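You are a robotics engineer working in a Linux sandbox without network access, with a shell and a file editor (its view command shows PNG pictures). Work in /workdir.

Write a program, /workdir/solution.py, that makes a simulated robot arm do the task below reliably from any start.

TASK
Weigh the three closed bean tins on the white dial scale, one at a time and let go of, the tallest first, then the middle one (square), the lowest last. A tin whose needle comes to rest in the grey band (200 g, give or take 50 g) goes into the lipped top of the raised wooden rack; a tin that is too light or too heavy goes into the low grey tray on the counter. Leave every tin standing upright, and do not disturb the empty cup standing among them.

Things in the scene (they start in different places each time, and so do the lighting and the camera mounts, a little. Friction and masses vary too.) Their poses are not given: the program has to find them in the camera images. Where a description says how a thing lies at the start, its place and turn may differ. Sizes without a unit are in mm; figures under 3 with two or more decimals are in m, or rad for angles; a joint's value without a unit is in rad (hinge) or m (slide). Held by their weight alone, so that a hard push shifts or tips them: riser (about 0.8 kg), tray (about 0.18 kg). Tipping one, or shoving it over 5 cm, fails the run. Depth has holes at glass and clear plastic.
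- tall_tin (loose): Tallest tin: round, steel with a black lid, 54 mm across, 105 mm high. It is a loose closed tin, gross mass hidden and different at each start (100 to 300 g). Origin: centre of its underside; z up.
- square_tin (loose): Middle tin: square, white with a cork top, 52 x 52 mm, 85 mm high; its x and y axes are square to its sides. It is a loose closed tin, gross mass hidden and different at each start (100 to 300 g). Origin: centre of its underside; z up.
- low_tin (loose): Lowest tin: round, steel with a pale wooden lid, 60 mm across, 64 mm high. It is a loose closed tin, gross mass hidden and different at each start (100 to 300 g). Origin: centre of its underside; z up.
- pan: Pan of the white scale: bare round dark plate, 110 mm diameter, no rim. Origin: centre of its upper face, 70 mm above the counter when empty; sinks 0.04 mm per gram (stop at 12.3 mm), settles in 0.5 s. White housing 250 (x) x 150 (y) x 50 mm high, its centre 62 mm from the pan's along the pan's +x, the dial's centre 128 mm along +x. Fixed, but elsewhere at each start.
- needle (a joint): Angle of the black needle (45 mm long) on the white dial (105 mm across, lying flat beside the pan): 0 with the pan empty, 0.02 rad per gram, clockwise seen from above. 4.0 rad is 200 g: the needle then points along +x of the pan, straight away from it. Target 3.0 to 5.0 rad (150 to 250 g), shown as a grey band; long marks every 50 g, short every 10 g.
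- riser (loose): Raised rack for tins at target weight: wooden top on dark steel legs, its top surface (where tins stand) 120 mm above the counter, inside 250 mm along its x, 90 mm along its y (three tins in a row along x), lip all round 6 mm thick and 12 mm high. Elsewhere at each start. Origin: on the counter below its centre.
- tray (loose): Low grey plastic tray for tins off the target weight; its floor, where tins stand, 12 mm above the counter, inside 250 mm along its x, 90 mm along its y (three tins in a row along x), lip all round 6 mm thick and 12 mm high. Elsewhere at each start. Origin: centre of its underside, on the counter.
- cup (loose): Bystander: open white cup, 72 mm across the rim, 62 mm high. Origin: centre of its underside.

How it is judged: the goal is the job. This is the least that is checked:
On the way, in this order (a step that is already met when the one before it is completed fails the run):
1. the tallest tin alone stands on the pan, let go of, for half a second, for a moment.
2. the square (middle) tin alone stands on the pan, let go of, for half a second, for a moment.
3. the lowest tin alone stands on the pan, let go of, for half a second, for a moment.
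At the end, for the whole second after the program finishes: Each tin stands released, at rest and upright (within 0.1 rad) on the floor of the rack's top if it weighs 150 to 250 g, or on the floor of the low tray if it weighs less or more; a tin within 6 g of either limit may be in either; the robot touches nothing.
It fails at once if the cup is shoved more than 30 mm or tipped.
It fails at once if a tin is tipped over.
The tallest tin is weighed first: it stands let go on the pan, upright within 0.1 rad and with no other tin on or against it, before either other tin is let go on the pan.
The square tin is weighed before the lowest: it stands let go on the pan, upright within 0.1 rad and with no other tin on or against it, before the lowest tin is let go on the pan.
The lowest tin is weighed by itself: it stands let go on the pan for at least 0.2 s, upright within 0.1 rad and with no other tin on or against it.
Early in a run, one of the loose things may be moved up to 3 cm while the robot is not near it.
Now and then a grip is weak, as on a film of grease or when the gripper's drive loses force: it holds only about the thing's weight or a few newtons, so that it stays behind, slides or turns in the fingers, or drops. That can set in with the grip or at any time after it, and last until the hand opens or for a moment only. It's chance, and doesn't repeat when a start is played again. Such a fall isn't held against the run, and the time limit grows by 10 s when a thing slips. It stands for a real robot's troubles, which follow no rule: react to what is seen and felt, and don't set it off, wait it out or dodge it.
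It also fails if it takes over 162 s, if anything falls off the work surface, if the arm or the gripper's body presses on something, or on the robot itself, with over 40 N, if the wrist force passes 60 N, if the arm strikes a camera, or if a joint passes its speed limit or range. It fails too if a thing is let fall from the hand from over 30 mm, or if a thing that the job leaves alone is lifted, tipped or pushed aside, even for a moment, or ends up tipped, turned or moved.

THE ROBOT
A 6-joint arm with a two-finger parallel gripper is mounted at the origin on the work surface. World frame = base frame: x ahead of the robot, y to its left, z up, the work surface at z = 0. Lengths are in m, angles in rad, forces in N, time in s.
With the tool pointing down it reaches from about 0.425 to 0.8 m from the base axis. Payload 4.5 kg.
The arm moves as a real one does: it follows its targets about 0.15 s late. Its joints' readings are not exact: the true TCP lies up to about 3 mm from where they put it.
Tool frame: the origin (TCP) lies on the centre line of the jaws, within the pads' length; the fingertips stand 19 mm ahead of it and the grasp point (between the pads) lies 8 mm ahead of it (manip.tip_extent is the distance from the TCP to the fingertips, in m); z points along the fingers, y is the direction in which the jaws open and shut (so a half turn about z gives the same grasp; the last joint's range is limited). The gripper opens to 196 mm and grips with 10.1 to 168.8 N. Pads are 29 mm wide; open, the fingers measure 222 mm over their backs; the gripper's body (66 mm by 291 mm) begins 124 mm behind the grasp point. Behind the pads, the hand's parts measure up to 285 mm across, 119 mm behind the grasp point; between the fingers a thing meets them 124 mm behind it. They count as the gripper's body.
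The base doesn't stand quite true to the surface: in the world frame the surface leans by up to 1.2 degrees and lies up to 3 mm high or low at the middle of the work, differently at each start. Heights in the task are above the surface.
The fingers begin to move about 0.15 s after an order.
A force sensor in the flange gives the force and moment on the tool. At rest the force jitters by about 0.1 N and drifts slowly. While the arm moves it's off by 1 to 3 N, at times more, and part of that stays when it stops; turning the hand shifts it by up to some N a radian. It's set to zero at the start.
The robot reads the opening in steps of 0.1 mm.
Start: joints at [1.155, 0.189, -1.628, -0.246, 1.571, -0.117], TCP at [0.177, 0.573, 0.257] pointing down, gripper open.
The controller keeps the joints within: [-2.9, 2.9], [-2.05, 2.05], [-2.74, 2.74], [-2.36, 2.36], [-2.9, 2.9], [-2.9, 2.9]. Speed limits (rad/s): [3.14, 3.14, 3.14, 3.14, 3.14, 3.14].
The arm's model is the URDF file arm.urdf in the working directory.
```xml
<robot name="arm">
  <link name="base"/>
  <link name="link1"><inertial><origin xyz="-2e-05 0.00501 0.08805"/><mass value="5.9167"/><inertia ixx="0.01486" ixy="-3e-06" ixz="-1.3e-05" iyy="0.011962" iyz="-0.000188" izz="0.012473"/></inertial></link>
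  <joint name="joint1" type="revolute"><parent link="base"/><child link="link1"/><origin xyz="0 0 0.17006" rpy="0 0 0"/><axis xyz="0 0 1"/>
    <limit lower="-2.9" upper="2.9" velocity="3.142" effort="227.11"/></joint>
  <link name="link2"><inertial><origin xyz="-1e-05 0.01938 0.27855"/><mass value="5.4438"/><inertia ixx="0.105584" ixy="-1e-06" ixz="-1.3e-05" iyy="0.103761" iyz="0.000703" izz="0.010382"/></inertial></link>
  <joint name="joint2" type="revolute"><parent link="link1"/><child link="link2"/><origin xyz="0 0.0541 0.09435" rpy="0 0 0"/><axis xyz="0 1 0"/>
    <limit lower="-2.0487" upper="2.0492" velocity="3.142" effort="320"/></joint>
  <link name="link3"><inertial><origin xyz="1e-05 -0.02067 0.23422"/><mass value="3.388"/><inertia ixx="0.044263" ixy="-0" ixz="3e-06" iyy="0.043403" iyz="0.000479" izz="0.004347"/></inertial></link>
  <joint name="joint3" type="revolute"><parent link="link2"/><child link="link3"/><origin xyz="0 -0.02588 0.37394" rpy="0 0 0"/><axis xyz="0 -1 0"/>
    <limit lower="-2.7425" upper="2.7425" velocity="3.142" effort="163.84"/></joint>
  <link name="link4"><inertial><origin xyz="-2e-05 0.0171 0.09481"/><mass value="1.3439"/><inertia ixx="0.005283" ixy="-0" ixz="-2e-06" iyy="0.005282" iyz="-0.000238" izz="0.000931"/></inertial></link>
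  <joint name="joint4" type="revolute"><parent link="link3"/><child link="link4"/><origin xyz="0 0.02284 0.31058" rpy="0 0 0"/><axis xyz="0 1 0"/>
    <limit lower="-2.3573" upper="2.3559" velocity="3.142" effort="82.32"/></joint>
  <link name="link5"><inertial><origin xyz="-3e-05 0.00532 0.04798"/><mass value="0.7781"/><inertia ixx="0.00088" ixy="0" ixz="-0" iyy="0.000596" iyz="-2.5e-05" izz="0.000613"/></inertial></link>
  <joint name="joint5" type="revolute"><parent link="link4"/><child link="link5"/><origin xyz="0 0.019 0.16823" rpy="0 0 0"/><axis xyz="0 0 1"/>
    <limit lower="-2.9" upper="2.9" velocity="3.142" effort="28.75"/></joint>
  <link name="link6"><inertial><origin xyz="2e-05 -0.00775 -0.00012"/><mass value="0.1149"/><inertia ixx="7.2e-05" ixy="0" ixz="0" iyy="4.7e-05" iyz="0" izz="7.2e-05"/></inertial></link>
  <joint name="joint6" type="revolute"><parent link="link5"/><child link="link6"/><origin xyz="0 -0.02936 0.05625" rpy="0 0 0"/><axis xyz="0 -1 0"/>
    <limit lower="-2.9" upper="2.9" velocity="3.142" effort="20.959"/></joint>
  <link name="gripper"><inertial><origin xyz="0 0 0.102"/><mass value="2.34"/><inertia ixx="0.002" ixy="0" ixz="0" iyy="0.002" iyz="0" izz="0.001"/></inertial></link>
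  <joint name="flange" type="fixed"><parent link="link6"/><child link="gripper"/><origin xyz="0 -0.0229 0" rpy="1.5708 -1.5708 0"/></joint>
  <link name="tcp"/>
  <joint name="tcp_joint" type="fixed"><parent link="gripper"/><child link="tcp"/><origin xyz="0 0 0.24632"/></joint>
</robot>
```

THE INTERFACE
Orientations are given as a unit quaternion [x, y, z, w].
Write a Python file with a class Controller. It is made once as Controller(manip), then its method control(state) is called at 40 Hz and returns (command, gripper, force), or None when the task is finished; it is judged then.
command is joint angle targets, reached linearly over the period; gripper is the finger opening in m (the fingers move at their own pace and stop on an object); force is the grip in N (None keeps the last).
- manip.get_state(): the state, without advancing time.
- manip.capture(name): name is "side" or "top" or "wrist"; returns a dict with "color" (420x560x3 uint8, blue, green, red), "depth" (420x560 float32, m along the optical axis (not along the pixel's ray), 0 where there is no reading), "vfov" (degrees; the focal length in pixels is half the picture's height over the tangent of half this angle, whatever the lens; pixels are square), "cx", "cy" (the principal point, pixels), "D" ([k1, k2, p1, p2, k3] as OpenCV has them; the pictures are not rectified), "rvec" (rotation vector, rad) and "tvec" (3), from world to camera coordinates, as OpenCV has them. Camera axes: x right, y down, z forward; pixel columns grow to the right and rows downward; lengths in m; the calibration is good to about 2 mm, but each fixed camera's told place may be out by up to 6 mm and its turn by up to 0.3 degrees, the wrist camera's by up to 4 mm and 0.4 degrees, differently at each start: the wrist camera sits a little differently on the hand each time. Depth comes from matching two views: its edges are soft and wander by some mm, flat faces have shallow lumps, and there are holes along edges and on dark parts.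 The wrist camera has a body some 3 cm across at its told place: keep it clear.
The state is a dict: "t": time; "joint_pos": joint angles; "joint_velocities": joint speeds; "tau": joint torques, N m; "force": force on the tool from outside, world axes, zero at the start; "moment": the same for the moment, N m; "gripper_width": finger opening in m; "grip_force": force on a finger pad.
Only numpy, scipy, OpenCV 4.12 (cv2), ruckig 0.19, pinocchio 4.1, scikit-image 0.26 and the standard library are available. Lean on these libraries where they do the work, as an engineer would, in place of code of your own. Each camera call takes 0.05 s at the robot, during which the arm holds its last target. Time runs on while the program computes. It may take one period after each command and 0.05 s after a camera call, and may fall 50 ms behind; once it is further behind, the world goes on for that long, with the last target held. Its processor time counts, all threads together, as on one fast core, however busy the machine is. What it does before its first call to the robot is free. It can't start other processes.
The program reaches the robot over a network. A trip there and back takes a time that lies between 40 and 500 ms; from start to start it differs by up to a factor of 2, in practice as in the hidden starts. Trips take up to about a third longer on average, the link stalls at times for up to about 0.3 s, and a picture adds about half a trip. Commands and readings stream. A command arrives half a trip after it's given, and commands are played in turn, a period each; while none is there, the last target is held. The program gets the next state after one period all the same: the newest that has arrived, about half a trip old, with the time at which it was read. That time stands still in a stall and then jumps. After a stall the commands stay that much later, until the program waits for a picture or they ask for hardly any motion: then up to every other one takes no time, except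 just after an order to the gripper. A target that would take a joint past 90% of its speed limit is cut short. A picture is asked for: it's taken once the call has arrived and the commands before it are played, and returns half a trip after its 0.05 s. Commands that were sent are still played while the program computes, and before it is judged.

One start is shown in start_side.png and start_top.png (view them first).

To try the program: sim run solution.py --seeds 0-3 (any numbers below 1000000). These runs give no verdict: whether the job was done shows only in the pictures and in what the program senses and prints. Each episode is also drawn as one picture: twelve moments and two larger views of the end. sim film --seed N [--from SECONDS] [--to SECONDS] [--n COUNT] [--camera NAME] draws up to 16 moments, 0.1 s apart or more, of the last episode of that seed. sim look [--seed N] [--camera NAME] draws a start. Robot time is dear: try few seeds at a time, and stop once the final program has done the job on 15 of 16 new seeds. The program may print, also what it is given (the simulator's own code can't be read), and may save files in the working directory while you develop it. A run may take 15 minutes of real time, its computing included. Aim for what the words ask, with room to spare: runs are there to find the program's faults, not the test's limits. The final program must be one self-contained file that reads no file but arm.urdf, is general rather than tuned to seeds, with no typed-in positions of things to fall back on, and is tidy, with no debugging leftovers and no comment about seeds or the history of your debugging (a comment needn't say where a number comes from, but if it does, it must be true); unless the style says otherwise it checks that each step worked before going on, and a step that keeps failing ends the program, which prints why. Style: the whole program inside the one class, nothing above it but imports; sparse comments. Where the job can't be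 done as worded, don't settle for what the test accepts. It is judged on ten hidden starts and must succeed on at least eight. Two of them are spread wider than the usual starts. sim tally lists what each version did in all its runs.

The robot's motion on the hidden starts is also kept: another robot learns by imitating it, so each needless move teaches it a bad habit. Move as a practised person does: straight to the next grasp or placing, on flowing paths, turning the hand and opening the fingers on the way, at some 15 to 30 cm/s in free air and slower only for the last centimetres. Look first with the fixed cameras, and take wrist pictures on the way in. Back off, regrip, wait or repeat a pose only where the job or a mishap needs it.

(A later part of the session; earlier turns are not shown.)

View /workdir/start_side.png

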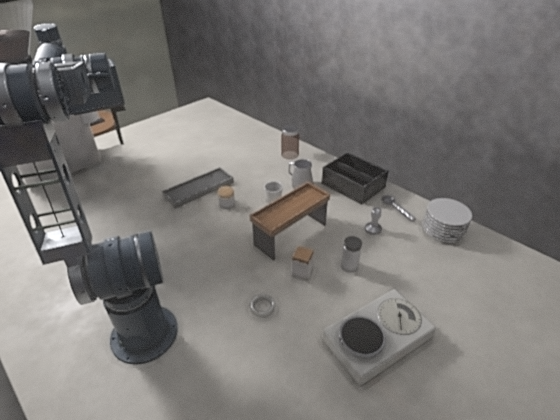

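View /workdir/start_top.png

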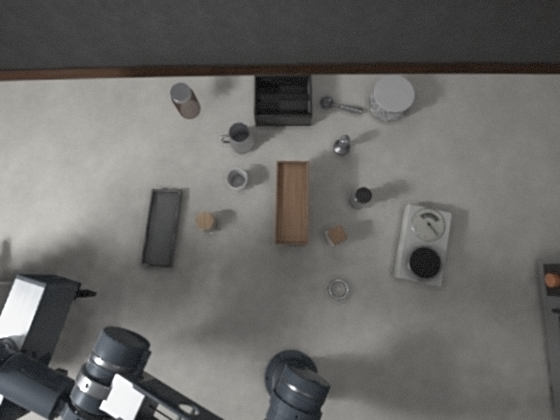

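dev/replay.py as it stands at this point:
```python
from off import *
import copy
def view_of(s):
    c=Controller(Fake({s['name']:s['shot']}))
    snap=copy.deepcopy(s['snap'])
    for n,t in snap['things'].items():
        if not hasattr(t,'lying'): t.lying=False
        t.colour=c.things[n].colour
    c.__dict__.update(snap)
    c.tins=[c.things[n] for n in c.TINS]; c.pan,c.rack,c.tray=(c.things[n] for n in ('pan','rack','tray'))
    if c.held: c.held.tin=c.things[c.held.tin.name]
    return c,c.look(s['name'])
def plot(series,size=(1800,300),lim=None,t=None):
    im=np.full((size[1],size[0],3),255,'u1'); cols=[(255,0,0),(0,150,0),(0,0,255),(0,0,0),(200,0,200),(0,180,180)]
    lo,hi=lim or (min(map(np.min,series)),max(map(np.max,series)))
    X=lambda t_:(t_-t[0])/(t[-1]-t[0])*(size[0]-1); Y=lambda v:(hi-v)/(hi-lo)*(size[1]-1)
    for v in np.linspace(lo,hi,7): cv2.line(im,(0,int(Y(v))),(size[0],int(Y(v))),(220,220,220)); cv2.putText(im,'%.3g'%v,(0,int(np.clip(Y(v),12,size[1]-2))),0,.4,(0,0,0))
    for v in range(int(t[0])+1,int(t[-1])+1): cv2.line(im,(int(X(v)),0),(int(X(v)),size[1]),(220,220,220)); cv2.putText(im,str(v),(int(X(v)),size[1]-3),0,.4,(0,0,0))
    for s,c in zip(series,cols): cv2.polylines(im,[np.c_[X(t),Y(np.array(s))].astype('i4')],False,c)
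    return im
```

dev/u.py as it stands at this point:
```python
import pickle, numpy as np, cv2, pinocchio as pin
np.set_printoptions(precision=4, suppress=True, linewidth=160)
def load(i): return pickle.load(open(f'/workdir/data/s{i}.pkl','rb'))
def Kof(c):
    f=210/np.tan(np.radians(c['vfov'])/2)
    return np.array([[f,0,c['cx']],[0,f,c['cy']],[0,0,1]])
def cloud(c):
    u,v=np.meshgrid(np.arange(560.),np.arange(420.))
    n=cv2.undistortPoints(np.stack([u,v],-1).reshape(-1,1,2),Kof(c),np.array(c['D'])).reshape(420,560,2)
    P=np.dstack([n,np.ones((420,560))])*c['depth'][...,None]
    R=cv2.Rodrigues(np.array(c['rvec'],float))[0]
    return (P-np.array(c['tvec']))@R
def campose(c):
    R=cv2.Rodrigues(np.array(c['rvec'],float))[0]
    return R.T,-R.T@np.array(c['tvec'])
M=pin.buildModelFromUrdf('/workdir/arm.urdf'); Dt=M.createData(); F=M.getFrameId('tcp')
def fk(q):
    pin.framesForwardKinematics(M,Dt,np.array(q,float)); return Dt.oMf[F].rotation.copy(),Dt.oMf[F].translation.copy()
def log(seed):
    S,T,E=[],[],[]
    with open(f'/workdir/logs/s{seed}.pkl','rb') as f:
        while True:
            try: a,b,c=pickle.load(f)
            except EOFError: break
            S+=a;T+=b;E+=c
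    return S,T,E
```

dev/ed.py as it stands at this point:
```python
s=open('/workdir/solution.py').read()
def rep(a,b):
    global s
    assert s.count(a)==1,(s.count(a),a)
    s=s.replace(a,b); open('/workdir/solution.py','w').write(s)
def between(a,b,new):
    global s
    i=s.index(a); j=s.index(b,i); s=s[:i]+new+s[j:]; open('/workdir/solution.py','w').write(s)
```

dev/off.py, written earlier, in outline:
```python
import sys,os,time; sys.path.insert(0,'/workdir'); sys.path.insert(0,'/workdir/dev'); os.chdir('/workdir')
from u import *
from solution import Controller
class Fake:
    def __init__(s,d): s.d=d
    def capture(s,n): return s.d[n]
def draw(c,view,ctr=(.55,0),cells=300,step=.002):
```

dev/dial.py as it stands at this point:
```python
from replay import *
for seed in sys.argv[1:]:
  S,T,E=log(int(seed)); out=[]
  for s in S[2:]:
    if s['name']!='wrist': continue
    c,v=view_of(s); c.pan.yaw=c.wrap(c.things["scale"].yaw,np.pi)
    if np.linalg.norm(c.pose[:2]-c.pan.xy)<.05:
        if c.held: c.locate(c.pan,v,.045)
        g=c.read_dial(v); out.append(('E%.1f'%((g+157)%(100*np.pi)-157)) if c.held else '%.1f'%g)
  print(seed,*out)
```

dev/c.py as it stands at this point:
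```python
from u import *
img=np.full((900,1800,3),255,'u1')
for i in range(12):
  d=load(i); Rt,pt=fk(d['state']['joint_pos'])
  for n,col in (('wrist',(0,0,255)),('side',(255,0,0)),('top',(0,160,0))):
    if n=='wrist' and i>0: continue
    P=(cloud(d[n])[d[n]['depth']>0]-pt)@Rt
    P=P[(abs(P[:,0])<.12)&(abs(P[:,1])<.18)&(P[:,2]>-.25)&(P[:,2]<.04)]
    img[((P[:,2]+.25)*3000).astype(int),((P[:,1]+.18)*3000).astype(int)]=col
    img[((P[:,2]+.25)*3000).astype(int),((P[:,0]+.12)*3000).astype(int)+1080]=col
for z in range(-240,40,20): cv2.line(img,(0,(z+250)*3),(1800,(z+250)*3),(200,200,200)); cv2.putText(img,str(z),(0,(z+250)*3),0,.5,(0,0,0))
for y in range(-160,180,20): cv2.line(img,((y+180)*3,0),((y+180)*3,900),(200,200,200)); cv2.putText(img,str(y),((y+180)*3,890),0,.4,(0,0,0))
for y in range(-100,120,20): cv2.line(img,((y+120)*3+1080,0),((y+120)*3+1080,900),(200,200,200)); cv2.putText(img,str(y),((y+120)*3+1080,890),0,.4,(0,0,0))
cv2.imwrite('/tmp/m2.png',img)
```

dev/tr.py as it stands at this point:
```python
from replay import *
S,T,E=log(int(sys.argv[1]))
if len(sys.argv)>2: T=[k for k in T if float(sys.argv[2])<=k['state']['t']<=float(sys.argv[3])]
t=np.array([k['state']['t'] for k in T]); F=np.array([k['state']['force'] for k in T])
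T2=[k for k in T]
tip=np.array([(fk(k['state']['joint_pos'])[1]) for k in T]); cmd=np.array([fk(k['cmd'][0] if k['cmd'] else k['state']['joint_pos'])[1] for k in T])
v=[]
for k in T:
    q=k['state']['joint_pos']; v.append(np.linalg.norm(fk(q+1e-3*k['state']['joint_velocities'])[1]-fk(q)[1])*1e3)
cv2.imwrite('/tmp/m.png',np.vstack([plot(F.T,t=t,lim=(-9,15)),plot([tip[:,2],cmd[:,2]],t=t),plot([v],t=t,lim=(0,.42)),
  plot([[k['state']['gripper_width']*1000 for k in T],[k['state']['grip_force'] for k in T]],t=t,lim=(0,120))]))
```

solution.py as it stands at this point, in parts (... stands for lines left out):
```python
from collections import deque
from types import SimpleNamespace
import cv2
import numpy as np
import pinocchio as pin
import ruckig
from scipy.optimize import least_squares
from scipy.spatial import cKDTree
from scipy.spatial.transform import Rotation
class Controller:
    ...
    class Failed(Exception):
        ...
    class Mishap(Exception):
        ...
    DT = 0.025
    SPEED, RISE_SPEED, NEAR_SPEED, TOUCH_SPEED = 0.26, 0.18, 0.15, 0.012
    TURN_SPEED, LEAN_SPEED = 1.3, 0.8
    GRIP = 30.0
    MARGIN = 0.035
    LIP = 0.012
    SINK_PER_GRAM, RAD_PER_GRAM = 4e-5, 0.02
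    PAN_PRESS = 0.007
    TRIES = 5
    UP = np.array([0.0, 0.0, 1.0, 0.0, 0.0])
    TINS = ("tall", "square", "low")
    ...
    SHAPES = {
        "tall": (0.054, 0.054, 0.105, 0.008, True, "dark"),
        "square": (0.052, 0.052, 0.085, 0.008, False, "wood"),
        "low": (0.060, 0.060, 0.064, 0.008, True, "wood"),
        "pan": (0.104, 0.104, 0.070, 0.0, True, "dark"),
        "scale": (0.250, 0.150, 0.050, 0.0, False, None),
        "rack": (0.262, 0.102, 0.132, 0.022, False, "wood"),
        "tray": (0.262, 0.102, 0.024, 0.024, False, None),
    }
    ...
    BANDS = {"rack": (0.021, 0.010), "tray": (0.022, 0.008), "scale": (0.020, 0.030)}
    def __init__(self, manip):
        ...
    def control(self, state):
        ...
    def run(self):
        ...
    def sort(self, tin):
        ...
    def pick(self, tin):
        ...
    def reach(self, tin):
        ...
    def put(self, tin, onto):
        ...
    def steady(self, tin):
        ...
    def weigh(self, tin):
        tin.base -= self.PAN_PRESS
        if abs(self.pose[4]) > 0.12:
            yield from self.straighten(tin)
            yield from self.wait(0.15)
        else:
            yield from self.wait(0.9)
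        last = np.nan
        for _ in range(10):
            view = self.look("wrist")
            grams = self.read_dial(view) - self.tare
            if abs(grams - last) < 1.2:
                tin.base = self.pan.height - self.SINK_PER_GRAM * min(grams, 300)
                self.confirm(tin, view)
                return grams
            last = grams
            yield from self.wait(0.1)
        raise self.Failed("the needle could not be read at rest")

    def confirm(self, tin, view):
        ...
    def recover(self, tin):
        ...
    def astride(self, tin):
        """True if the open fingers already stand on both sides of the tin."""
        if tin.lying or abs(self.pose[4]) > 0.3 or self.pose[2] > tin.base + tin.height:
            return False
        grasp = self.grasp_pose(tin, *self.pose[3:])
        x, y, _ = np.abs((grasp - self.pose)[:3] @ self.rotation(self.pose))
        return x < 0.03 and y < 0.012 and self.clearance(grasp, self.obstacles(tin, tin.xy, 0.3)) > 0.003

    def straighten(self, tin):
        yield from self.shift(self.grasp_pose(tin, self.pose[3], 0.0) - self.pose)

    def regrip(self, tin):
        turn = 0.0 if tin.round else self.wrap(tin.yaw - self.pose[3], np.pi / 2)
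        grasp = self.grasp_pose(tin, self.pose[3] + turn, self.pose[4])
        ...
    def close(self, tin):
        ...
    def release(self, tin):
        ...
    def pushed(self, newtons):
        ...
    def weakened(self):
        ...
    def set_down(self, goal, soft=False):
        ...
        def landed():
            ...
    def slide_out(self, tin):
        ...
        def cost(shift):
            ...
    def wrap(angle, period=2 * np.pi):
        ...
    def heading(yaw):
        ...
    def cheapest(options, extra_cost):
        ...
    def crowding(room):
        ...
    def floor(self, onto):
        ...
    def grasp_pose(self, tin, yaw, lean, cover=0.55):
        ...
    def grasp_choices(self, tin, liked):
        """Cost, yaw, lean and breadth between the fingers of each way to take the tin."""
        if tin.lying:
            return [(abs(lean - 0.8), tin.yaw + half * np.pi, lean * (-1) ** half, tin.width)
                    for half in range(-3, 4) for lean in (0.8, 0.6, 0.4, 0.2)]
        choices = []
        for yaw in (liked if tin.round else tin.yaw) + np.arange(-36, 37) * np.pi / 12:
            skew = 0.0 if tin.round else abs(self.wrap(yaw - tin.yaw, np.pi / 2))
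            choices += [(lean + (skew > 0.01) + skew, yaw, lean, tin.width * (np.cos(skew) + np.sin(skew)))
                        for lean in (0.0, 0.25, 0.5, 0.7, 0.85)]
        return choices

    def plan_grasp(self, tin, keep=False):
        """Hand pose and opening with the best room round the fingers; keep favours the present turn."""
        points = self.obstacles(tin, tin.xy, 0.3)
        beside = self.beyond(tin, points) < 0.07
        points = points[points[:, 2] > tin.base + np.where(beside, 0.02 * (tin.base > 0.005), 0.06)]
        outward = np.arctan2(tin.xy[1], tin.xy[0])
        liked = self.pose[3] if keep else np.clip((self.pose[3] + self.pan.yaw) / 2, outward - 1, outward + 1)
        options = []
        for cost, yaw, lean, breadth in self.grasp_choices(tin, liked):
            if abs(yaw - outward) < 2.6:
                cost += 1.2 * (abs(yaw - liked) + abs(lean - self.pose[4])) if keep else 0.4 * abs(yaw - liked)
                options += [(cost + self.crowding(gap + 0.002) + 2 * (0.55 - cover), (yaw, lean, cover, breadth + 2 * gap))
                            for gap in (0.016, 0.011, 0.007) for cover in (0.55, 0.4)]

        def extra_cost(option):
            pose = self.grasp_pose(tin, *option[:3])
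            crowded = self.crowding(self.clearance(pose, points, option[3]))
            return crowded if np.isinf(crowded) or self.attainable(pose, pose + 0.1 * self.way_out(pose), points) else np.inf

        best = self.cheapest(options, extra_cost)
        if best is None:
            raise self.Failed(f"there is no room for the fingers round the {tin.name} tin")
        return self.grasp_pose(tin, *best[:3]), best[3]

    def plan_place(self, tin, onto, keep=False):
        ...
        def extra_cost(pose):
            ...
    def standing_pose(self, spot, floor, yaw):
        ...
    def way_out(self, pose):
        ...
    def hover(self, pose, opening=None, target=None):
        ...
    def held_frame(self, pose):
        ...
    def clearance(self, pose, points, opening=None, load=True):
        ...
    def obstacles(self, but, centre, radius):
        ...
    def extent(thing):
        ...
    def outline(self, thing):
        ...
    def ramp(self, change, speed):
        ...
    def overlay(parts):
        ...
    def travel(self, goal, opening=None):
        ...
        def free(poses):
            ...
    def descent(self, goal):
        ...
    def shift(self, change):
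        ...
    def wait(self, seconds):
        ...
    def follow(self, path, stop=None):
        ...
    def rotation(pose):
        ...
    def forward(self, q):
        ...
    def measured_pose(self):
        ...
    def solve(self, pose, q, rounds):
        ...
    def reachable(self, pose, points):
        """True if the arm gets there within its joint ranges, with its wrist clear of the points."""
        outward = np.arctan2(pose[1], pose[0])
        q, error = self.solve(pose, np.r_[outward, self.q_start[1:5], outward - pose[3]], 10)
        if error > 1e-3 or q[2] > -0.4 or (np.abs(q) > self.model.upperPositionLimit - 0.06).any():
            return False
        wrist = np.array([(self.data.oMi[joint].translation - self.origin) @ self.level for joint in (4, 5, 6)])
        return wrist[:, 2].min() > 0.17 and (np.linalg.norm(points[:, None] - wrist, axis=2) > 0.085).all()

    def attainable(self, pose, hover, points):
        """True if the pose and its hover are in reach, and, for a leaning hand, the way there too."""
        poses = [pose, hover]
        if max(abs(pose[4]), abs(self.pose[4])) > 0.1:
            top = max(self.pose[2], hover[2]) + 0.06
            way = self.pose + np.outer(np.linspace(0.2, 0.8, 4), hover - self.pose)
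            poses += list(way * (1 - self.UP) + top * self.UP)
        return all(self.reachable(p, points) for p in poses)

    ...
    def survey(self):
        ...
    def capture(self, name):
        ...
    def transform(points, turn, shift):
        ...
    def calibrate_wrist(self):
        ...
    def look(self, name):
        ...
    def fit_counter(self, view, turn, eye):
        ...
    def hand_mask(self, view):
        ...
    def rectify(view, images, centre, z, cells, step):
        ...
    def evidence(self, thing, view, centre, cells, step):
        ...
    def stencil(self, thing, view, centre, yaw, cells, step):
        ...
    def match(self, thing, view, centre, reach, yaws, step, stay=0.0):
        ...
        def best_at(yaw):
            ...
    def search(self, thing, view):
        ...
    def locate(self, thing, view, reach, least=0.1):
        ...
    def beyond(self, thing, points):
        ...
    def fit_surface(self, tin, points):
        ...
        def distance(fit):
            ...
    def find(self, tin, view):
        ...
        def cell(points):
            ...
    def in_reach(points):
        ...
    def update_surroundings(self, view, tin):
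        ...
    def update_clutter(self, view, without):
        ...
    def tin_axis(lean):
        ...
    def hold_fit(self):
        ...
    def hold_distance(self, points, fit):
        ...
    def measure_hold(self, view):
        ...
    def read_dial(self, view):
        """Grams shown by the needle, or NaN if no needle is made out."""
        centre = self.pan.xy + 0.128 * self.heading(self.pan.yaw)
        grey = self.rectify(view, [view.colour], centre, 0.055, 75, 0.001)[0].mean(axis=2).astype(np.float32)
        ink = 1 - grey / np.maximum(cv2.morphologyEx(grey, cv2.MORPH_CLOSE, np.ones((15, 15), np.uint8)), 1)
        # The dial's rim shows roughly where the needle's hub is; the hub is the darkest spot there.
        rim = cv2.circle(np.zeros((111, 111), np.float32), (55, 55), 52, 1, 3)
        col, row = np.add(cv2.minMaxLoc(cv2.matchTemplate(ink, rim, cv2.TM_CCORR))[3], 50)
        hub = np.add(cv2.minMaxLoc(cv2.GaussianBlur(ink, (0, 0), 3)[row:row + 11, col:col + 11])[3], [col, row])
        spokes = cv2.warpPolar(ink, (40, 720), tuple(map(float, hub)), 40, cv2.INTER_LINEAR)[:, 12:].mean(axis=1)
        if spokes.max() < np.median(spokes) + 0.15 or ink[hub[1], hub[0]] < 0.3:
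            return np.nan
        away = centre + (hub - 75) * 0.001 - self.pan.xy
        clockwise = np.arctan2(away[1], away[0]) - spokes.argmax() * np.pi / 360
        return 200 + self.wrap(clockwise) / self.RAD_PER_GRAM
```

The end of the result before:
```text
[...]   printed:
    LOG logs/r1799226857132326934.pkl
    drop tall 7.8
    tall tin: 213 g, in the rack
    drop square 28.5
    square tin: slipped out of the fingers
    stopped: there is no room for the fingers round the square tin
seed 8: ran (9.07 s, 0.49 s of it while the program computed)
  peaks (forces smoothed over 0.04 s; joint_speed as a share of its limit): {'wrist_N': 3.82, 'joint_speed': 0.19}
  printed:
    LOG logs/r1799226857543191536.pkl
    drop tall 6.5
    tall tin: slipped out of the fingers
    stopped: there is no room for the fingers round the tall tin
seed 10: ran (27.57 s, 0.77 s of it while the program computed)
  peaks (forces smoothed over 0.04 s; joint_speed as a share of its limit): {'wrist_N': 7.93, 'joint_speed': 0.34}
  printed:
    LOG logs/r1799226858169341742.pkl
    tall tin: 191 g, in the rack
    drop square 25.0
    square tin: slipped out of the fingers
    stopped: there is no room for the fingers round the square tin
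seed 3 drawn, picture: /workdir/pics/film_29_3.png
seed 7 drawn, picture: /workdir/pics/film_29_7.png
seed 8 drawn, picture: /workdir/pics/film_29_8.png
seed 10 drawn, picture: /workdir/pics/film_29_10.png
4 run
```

```bash
cd /workdir; export OMP_NUM_THREADS=1 OPENBLAS_NUM_THREADS=1; cat > dev/ink.py <<'E'
from replay import *
ims=[]
for seed in (0,1,2,5,25,33,35):
  S,T,E=log(seed)
  for s in S[2:]:
    if 'weigh' not in s['stack']: continue
    if ims and abs(s['t']-lt)<3: continue
    lt=s['t']
    c,v=view_of(s); c.pan.yaw=c.wrap(c.things['scale'].yaw,np.pi)
    centre=c.pan.xy+.128*c.heading(c.pan.yaw)
    grey=c.rectify(v,[v.colour],centre,.055,75,.001)[0].mean(axis=2).astype('f4')
    ink=1-grey/np.maximum(cv2.morphologyEx(grey,cv2.MORPH_CLOSE,np.ones((15,15),'u1')),1)
    b=cv2.GaussianBlur(ink,(0,0),3); hub=np.add(cv2.minMaxLoc(b[57:94,57:94])[3],57)
    pol=np.median(cv2.warpPolar(ink,(70,360),tuple(map(float,hub)),70,1),0)
    ring=[]
    for r in (52,53,54,55):
        m=cv2.minMaxLoc(cv2.matchTemplate(ink,cv2.circle(np.zeros((115,115),'f4'),(57,57),r,1,2),cv2.TM_CCORR)); ring.append((int(m[1]),tuple(map(int,np.add(m[3],57)-hub))))
    print(seed,hub-75,round(float(b[hub[1],hub[0]]),2),pol[45:].argmax()+45,ring)
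    ims.append(cv2.resize((ink*300).clip(0,255).astype('u1'),None,fx=1.7,fy=1.7))
while len(ims)%7: ims.append(ims[0]*0)
cv2.imwrite('/tmp/m2.png',np.vstack([np.hstack(ims[i:i+7]) for i in range(0,len(ims),7)]))
E
python3 dev/ink.py; cat > dev/rec.py <<'E'
from u import *
import sys
ims=[]
for seed in sys.argv[1:]:
    S,T,E=log(int(seed)); print('==',seed)
    t0=min([s['t'] for s in S if 'recover' in s['stack']]+[99])
    for e in E:
        if e[0]>=t0-.1 and e[1]!='dial': print(round(e[0],2),*e[1:])
    for i,s in enumerate(S):
        if s['t']>=t0-.1 and ('recover' in s['stack'] or 'reach' in s['stack'] and s['t']<t0+8):
            im=s['shot']['color'][:300].copy(); cv2.putText(im,f"{seed}: {i} {s['t']:.1f} "+'/'.join(s['stack'][1:]),(5,292),0,.5,(0,255,255)); ims.append(im)
while len(ims)%3: ims.append(ims[0]*0)
cv2.imwrite('/tmp/m.png',np.vstack([np.hstack(ims[i:i+3]) for i in range(0,len(ims),3)]))
E
python3 dev/rec.py 3 7 8 10
```

View /tmp/m2.png

View /tmp/m.png

```text
0 [3 1] 0.63 54 [(145, (1, 1)), (219, (-1, 2)), (244, (-1, 2)), (173, (-1, 3))]
0 [2 0] 0.6 53 [(150, (1, 1)), (224, (-1, 2)), (250, (-1, 2)), (179, (-1, 3))]
0 [4 0] 0.59 53 [(137, (0, -1)), (198, (-1, 0)), (214, (-1, 1)), (165, (-2, 2))]
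1 [1 2] 0.45 53 [(130, (0, 0)), (171, (1, 1)), (171, (1, 1)), (137, (3, 1))]
1 [ 2 -1] 0.44 53 [(138, (-1, 0)), (179, (0, 0)), (180, (1, 0)), (145, (2, 0))]
1 [ 1 -3] 0.49 53 [(149, (-1, 0)), (184, (0, -1)), (188, (1, -1)), (157, (2, -1))]
2 [ 3 -3] 0.58 53 [(154, (-2, 0)), (217, (-1, 1)), (225, (-1, 2)), (162, (-1, 3))]
2 [ 3 -4] 0.57 53 [(160, (0, -1)), (223, (-1, 1)), (228, (-1, 1)), (168, (-1, 3))]
2 [ 3 -3] 0.59 52 [(161, (-2, 1)), (238, (-1, 2)), (243, (-1, 2)), (163, (0, 3))]
5 [1 0] 0.54 53 [(143, (-1, -1)), (178, (1, 0)), (202, (1, 1)), (165, (2, 2))]
5 [ 3 -2] 0.53 54 [(150, (-1, -2)), (191, (0, 0)), (211, (0, 0)), (202, (15, 20))]
5 [ 1 -6] 0.51 53 [(160, (-1, 0)), (184, (1, 1)), (199, (1, 2)), (178, (2, 3))]
25 [ 2 -1] 0.54 53 [(144, (0, -1)), (180, (1, 1)), (198, (1, 1)), (161, (2, 2))]
25 [ 2 -4] 0.57 53 [(141, (0, 0)), (165, (1, 2)), (182, (2, 2)), (158, (2, 3))]
25 [-1 -6] 0.49 52 [(112, (0, 0)), (110, (1, 1)), (128, (3, 2)), (129, (4, 2))]
33 [ 3 -2] 0.57 53 [(129, (-3, 0)), (193, (-1, 1)), (223, (-1, 1)), (170, (-1, 2))]
33 [ 3 -4] 0.54 53 [(124, (-2, 0)), (179, (0, 2)), (208, (0, 2)), (161, (-1, 3))]
33 [ 4 -4] 0.53 53 [(122, (-1, -1)), (175, (-1, 1)), (195, (-1, 2)), (179, (14, 22))]
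35 [ 3 -3] 0.57 53 [(133, (0, -1)), (179, (0, 1)), (218, (0, 2)), (180, (0, 3))]
35 [ 0 -7] 0.53 54 [(127, (0, -2)), (155, (0, 0)), (184, (0, 1)), (165, (0, 2))]
35 [ 3 -5] 0.55 53 [(130, (0, -1)), (167, (0, 1)), (194, (0, 2)), (170, (-1, 2))]
== 3
27.25 locate square wrist False -0.37 [0.354  0.4195 0.071 ] moved [0. 0. 0.]
27.25 find square wrist True True [ 0.4895  0.0881 -0.1742 -0.0005]
27.25 grasp square [ 0.489  0.088  0.019 -0.174  0.8  ] 0.084
== 7
29.72 locate square wrist False 0.0 [0.397  0.4358 0.1734] moved [0. 0. 0.]
29.72 find square wrist True True [ 0.4472  0.1168 -2.4016 -0.0003]
== 8
7.54 locate tall wrist False -0.26 [0.654 0.231 0.   ] moved [0. 0. 0.]
7.54 find tall wrist True True [ 0.4739  0.0274 -2.792  -0.0004]
== 10
26.03 locate square wrist False 0.0 [ 0.4514  0.3956 -0.1857] moved [0. 0. 0.]
26.03 find square wrist True True [ 0.4687  0.0806 -2.1171 -0.0003]
```

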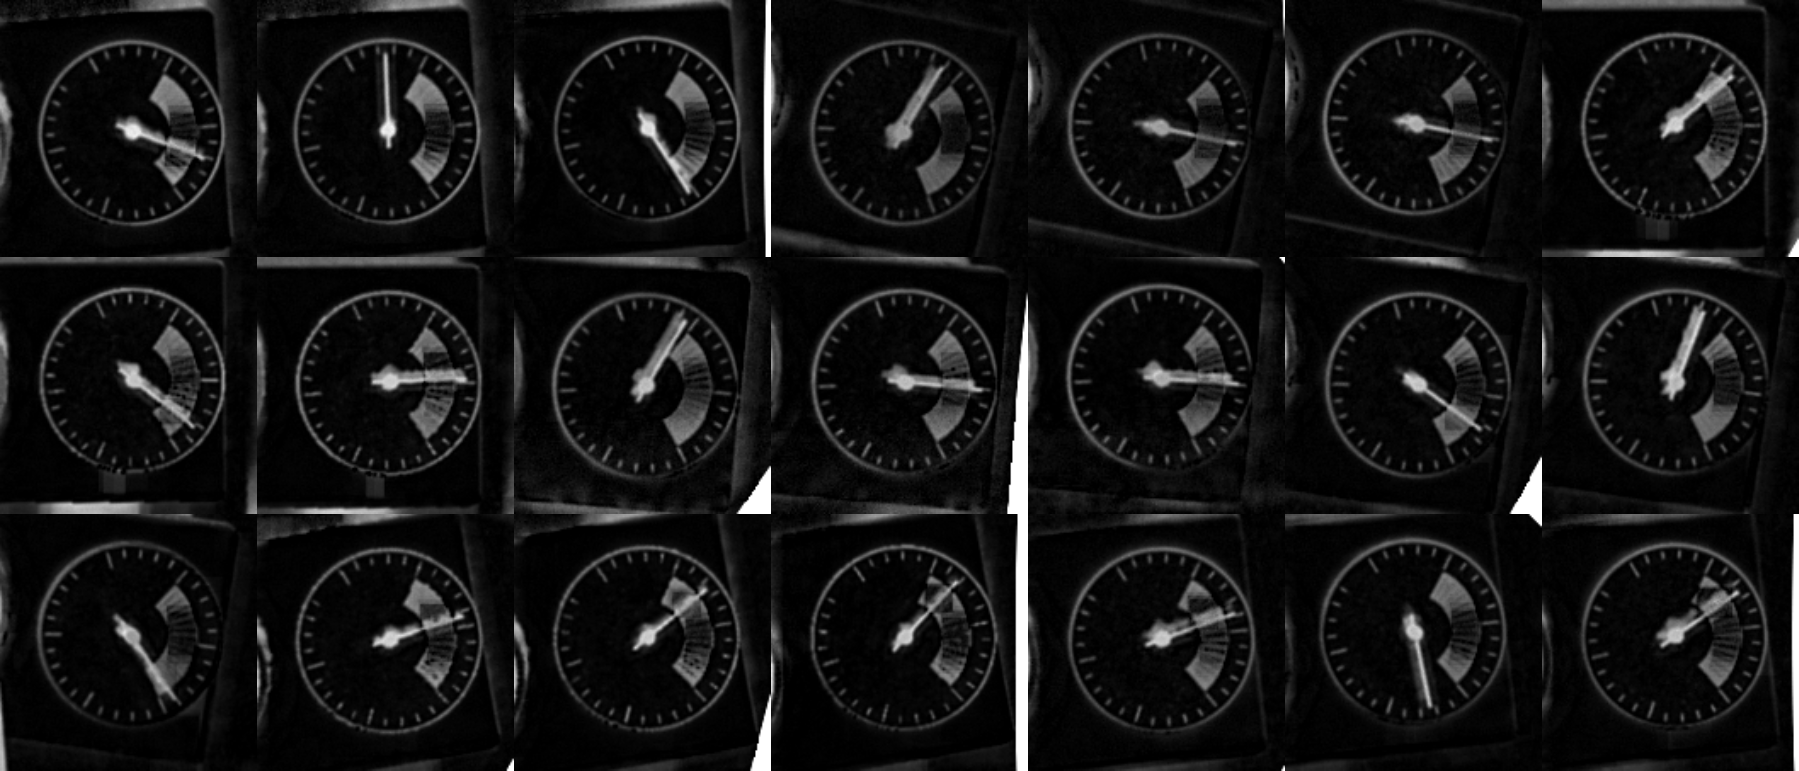

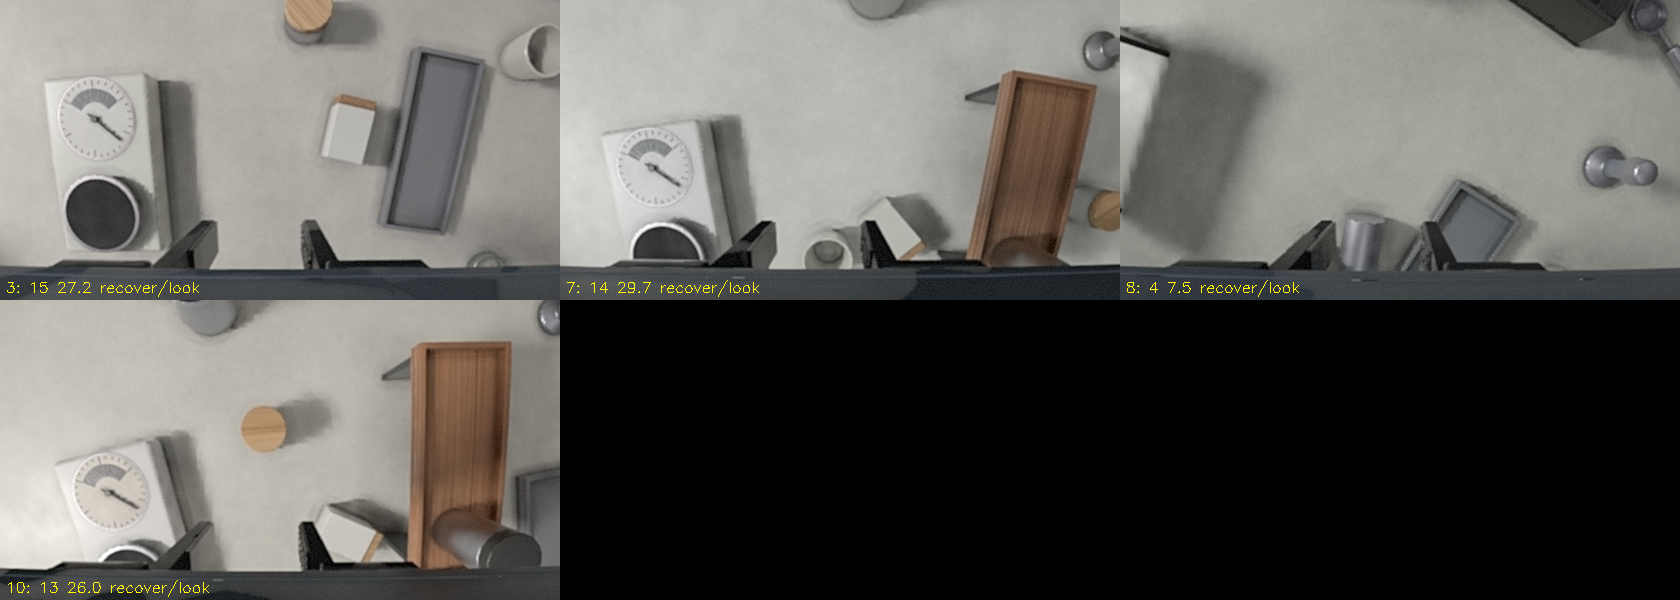

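```bash
cd /workdir/dev; python3 - <<'E'
from ed import *
between("        # The dial's rim shows","            return np.nan",'''        _, darkness, _, hub = cv2.minMaxLoc(cv2.GaussianBlur(ink, (0, 0), 3)[59:92, 59:92])
        hub = np.add(hub, 59.0)
        spokes = cv2.warpPolar(ink, (40, 720), tuple(hub), 40, cv2.INTER_LINEAR)[:, 12:].mean(axis=1)
        if darkness < 0.3 or np.abs(hub - 75).max() > 15 or spokes.max() < np.median(spokes) + 0.15:
''')
rep("for lean in (0.8, 0.6, 0.4, 0.2)]","for lean in (0.8, 0.6, 0.45, 0.3, 0.15, 0.0)]")
rep("abs(yaw - outward) < 2.6:","abs(yaw - outward) < 2.85:")
rep("wrist[:, 2].min() > 0.17 and","min(wrist[:, 2].min(), camera[2] + 0.06) > 0.11 and")
rep("        return min(wrist[:, 2]","        camera = pose[:3] + self.rotation(pose) @ self.mount[1]\n        return min(wrist[:, 2]")
rep("np.linspace(0.2, 0.8, 4)","np.linspace(0.2, 1, 5)")
rep("top = max(self.pose[2], hover[2]) + 0.06","top = max(self.pose[2], hover[2]) + 0.04")
rep("self.attainable(pose, pose + 0.1 * self.way_out(pose), points)","self.attainable(pose, pose + 0.08 * self.way_out(pose), points)")
E
cat > feas.py <<'E'
from off import *
import copy,collections
rng=np.random.default_rng(int(sys.argv[1])); res=collections.Counter()
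def play(c,g):
    m=0
    for q,o,f in g:
        m=max(m,abs(q-c.state['joint_pos']).max()/.025/3.14); assert (abs(q)<c.model.upperPositionLimit).all(),'range'
        c.state['joint_pos']=q
    return m
for i in range(12):
    d=load(i); c0=Controller(Fake(d)); c0.state=d['state']; c0.survey()
    for k in range(8):
        c=Controller(Fake(d)); c.__dict__.update(copy.deepcopy({k:v for k,v in c0.__dict__.items() if k not in('manip','model','data','job','rays')}))
        tin=c.tins[k%3]; tin.lying=True
        for t in c.tins[:k%3]: t.xy=np.array([2.,2])
        while True:
            tin.xy=np.array([rng.uniform(.38,.66),rng.uniform(-.3,.3)]); tin.yaw=rng.uniform(-np.pi,np.pi)
            if c.beyond(tin,c.obstacles(tin,tin.xy,1)).min()>.012 and c.beyond(c.rack,tin.xy[None])[0]>.04: break
        c.pose=np.r_[tin.xy+rng.normal(0,.04,2),.21,0,0]; c.q=c.solve(c.pose,np.r_[0,c.q_start[1:]],30)[0]; c.q_gap*=0
        c.state=dict(d['state'],joint_pos=c.q,gripper_width=.08,grip_force=30); c.opening=.08
        stage='grasp'; sp=0; t0=time.process_time()
        try:
            g,o=c.plan_grasp(tin); stage='go'
            sp=play(c,c.travel(c.hover(g,o,tin),o)); sp=max(sp,play(c,c.follow(c.descent(g)))); c.state['gripper_width']=tin.width; play(c,c.close(tin))
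            stage='place'; p=c.plan_place(tin,c.pan); stage='carry'
            sp=max(sp,play(c,c.travel(c.hover(p)))); sp=max(sp,play(c,c.follow(c.descent(p))))
            tin.xy,tin.base,tin.lying,c.held=c.pan.xy,.07,False,None; stage='straighten'
            sp=max(sp,play(c,c.straighten(tin))); stage='ok' if sp<.8 else 'fast'
        except (c.Failed,AssertionError) as e: stage+=' '+str(e)[:20]
        res[stage]+=1
        if stage!='ok' : print(i,tin.name,stage,round(sp,2),tin.xy,round(tin.yaw,2),c.held and round(c.held.lean,2),round(time.process_time()-t0,1))
print(res)
E
cd ..; export OMP_NUM_THREADS=1 OPENBLAS_NUM_THREADS=1; python3 dev/dial.py 0 1 2 5 25 33 35; python3 dev/feas.py 0
```

```text
0 E0.8 178.0 178.4 E1.3 277.1 277.9 E0.9 145.8 145.3
1 E-0.6 260.9 263.9 265.2 265.7 E-2.1 197.7 199.0 200.4 E-2.0 197.9 199.2 199.6
2 E0.4 234.7 236.5 236.9 E0.5 166.3 166.7 166.7 E-0.4 201.6 202.4
5 E-0.2 254.3 256.5 E-1.0 200.6 198.5 E-1.2 201.3 201.3
25 E-1.1 176.5 176.9 E-0.7 263.0 265.2 266.5 267.0 E-2.5 158.1 158.6
33 E0.3 207.2 207.7 E1.8 223.5 226.0 E0.0 231.8 232.7
35 E0.6 209.2 210.1 E-1.9 124.6 124.2 E97.6 129.9 E-0.6 222.0 223.3 223.3
0 tall place there is no room to  0.19 [0.6418 0.1895] -3.12 1.57 0.2
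0 low place there is no room to  0.2 [ 0.5271 -0.1139] -0.09 -1.57 0.4
0 tall place there is no room to  0.24 [0.5033 0.2728] -0.0 -1.57 0.5
0 square fast 1.18 [0.446 0.416] -0.25 None 0.2
1 tall fast 1.38 [0.356 0.345] 0.24 None 0.2
3 tall grasp there is no room for 0 [0.5884 0.2111] -2.27 None 0.0
3 square fast 1.67 [0.36  0.414] 0.02 None 0.2
3 tall fast 0.94 [0.36  0.414] 3.12 None 0.2
4 square place there is no room to  0.41 [ 0.3867 -0.202 ] 2.41 1.57 0.1
4 square place there is no room to  0.45 [0.6186 0.1933] -0.68 -1.57 0.1
5 square place there is no room to  0.71 [0.4366 0.2627] -2.55 1.27 0.1
5 low place there is no room to  0.28 [0.4285 0.0518] 2.88 1.57 0.1
5 square place there is no room to  0.29 [0.5412 0.038 ] 2.74 1.57 0.2
6 tall place there is no room to  0.45 [ 0.4915 -0.1236] -1.4 -1.42 0.1
6 square place there is no room to  0.4 [0.4649 0.0274] 0.71 -1.57 0.1
6 low fast 0.84 [ 0.393 -0.442] 2.36 None 0.1
6 low place there is no room to  0.43 [0.4685 0.0048] 0.59 -1.57 0.1
7 tall fast 10.19 [0.403 0.432] -1.15 None 0.1
7 tall carry range 0.3 [0.5897 0.1012] -0.44 -1.57 0.1
7 square place there is no room to  0.37 [ 0.59   -0.2016] 1.19 -1.42 0.1
8 square place there is no room to  0.43 [0.5063 0.2261] 0.64 -1.57 0.1
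8 tall fast 1.2 [ 0.357 -0.368] -2.69 None 0.1
8 tall place there is no room to  0.38 [0.5267 0.2738] 1.36 -1.57 0.1
9 square place there is no room to  0.44 [0.6355 0.1648] -1.9 1.57 0.1
9 tall place there is no room to  0.44 [ 0.4471 -0.1376] -0.78 -1.57 0.1
9 square place there is no room to  0.24 [ 0.5007 -0.1209] 2.99 1.57 0.1
9 low place there is no room to  0.38 [0.5642 0.13  ] -0.8 -1.57 0.1
9 square place there is no room to  0.43 [ 0.4989 -0.1486] 2.03 1.57 0.1
10 square place there is no room to  0.47 [0.4305 0.1638] -3.04 1.42 0.1
10 square place there is no room to  0.23 [0.4387 0.0757] -0.02 -1.57 0.1
11 tall fast 0.95 [ 0.353 -0.415] -0.16 None 0.1
11 tall fast 1.25 [ 0.353 -0.415] -3.14 None 0.1
11 tall fast 1.25 [ 0.353 -0.415] -2.06 None 0.1
Counter({'ok': 63, 'place there is no room to ': 21, 'fast': 10, 'grasp there is no room for': 1, 'carry range': 1})
```

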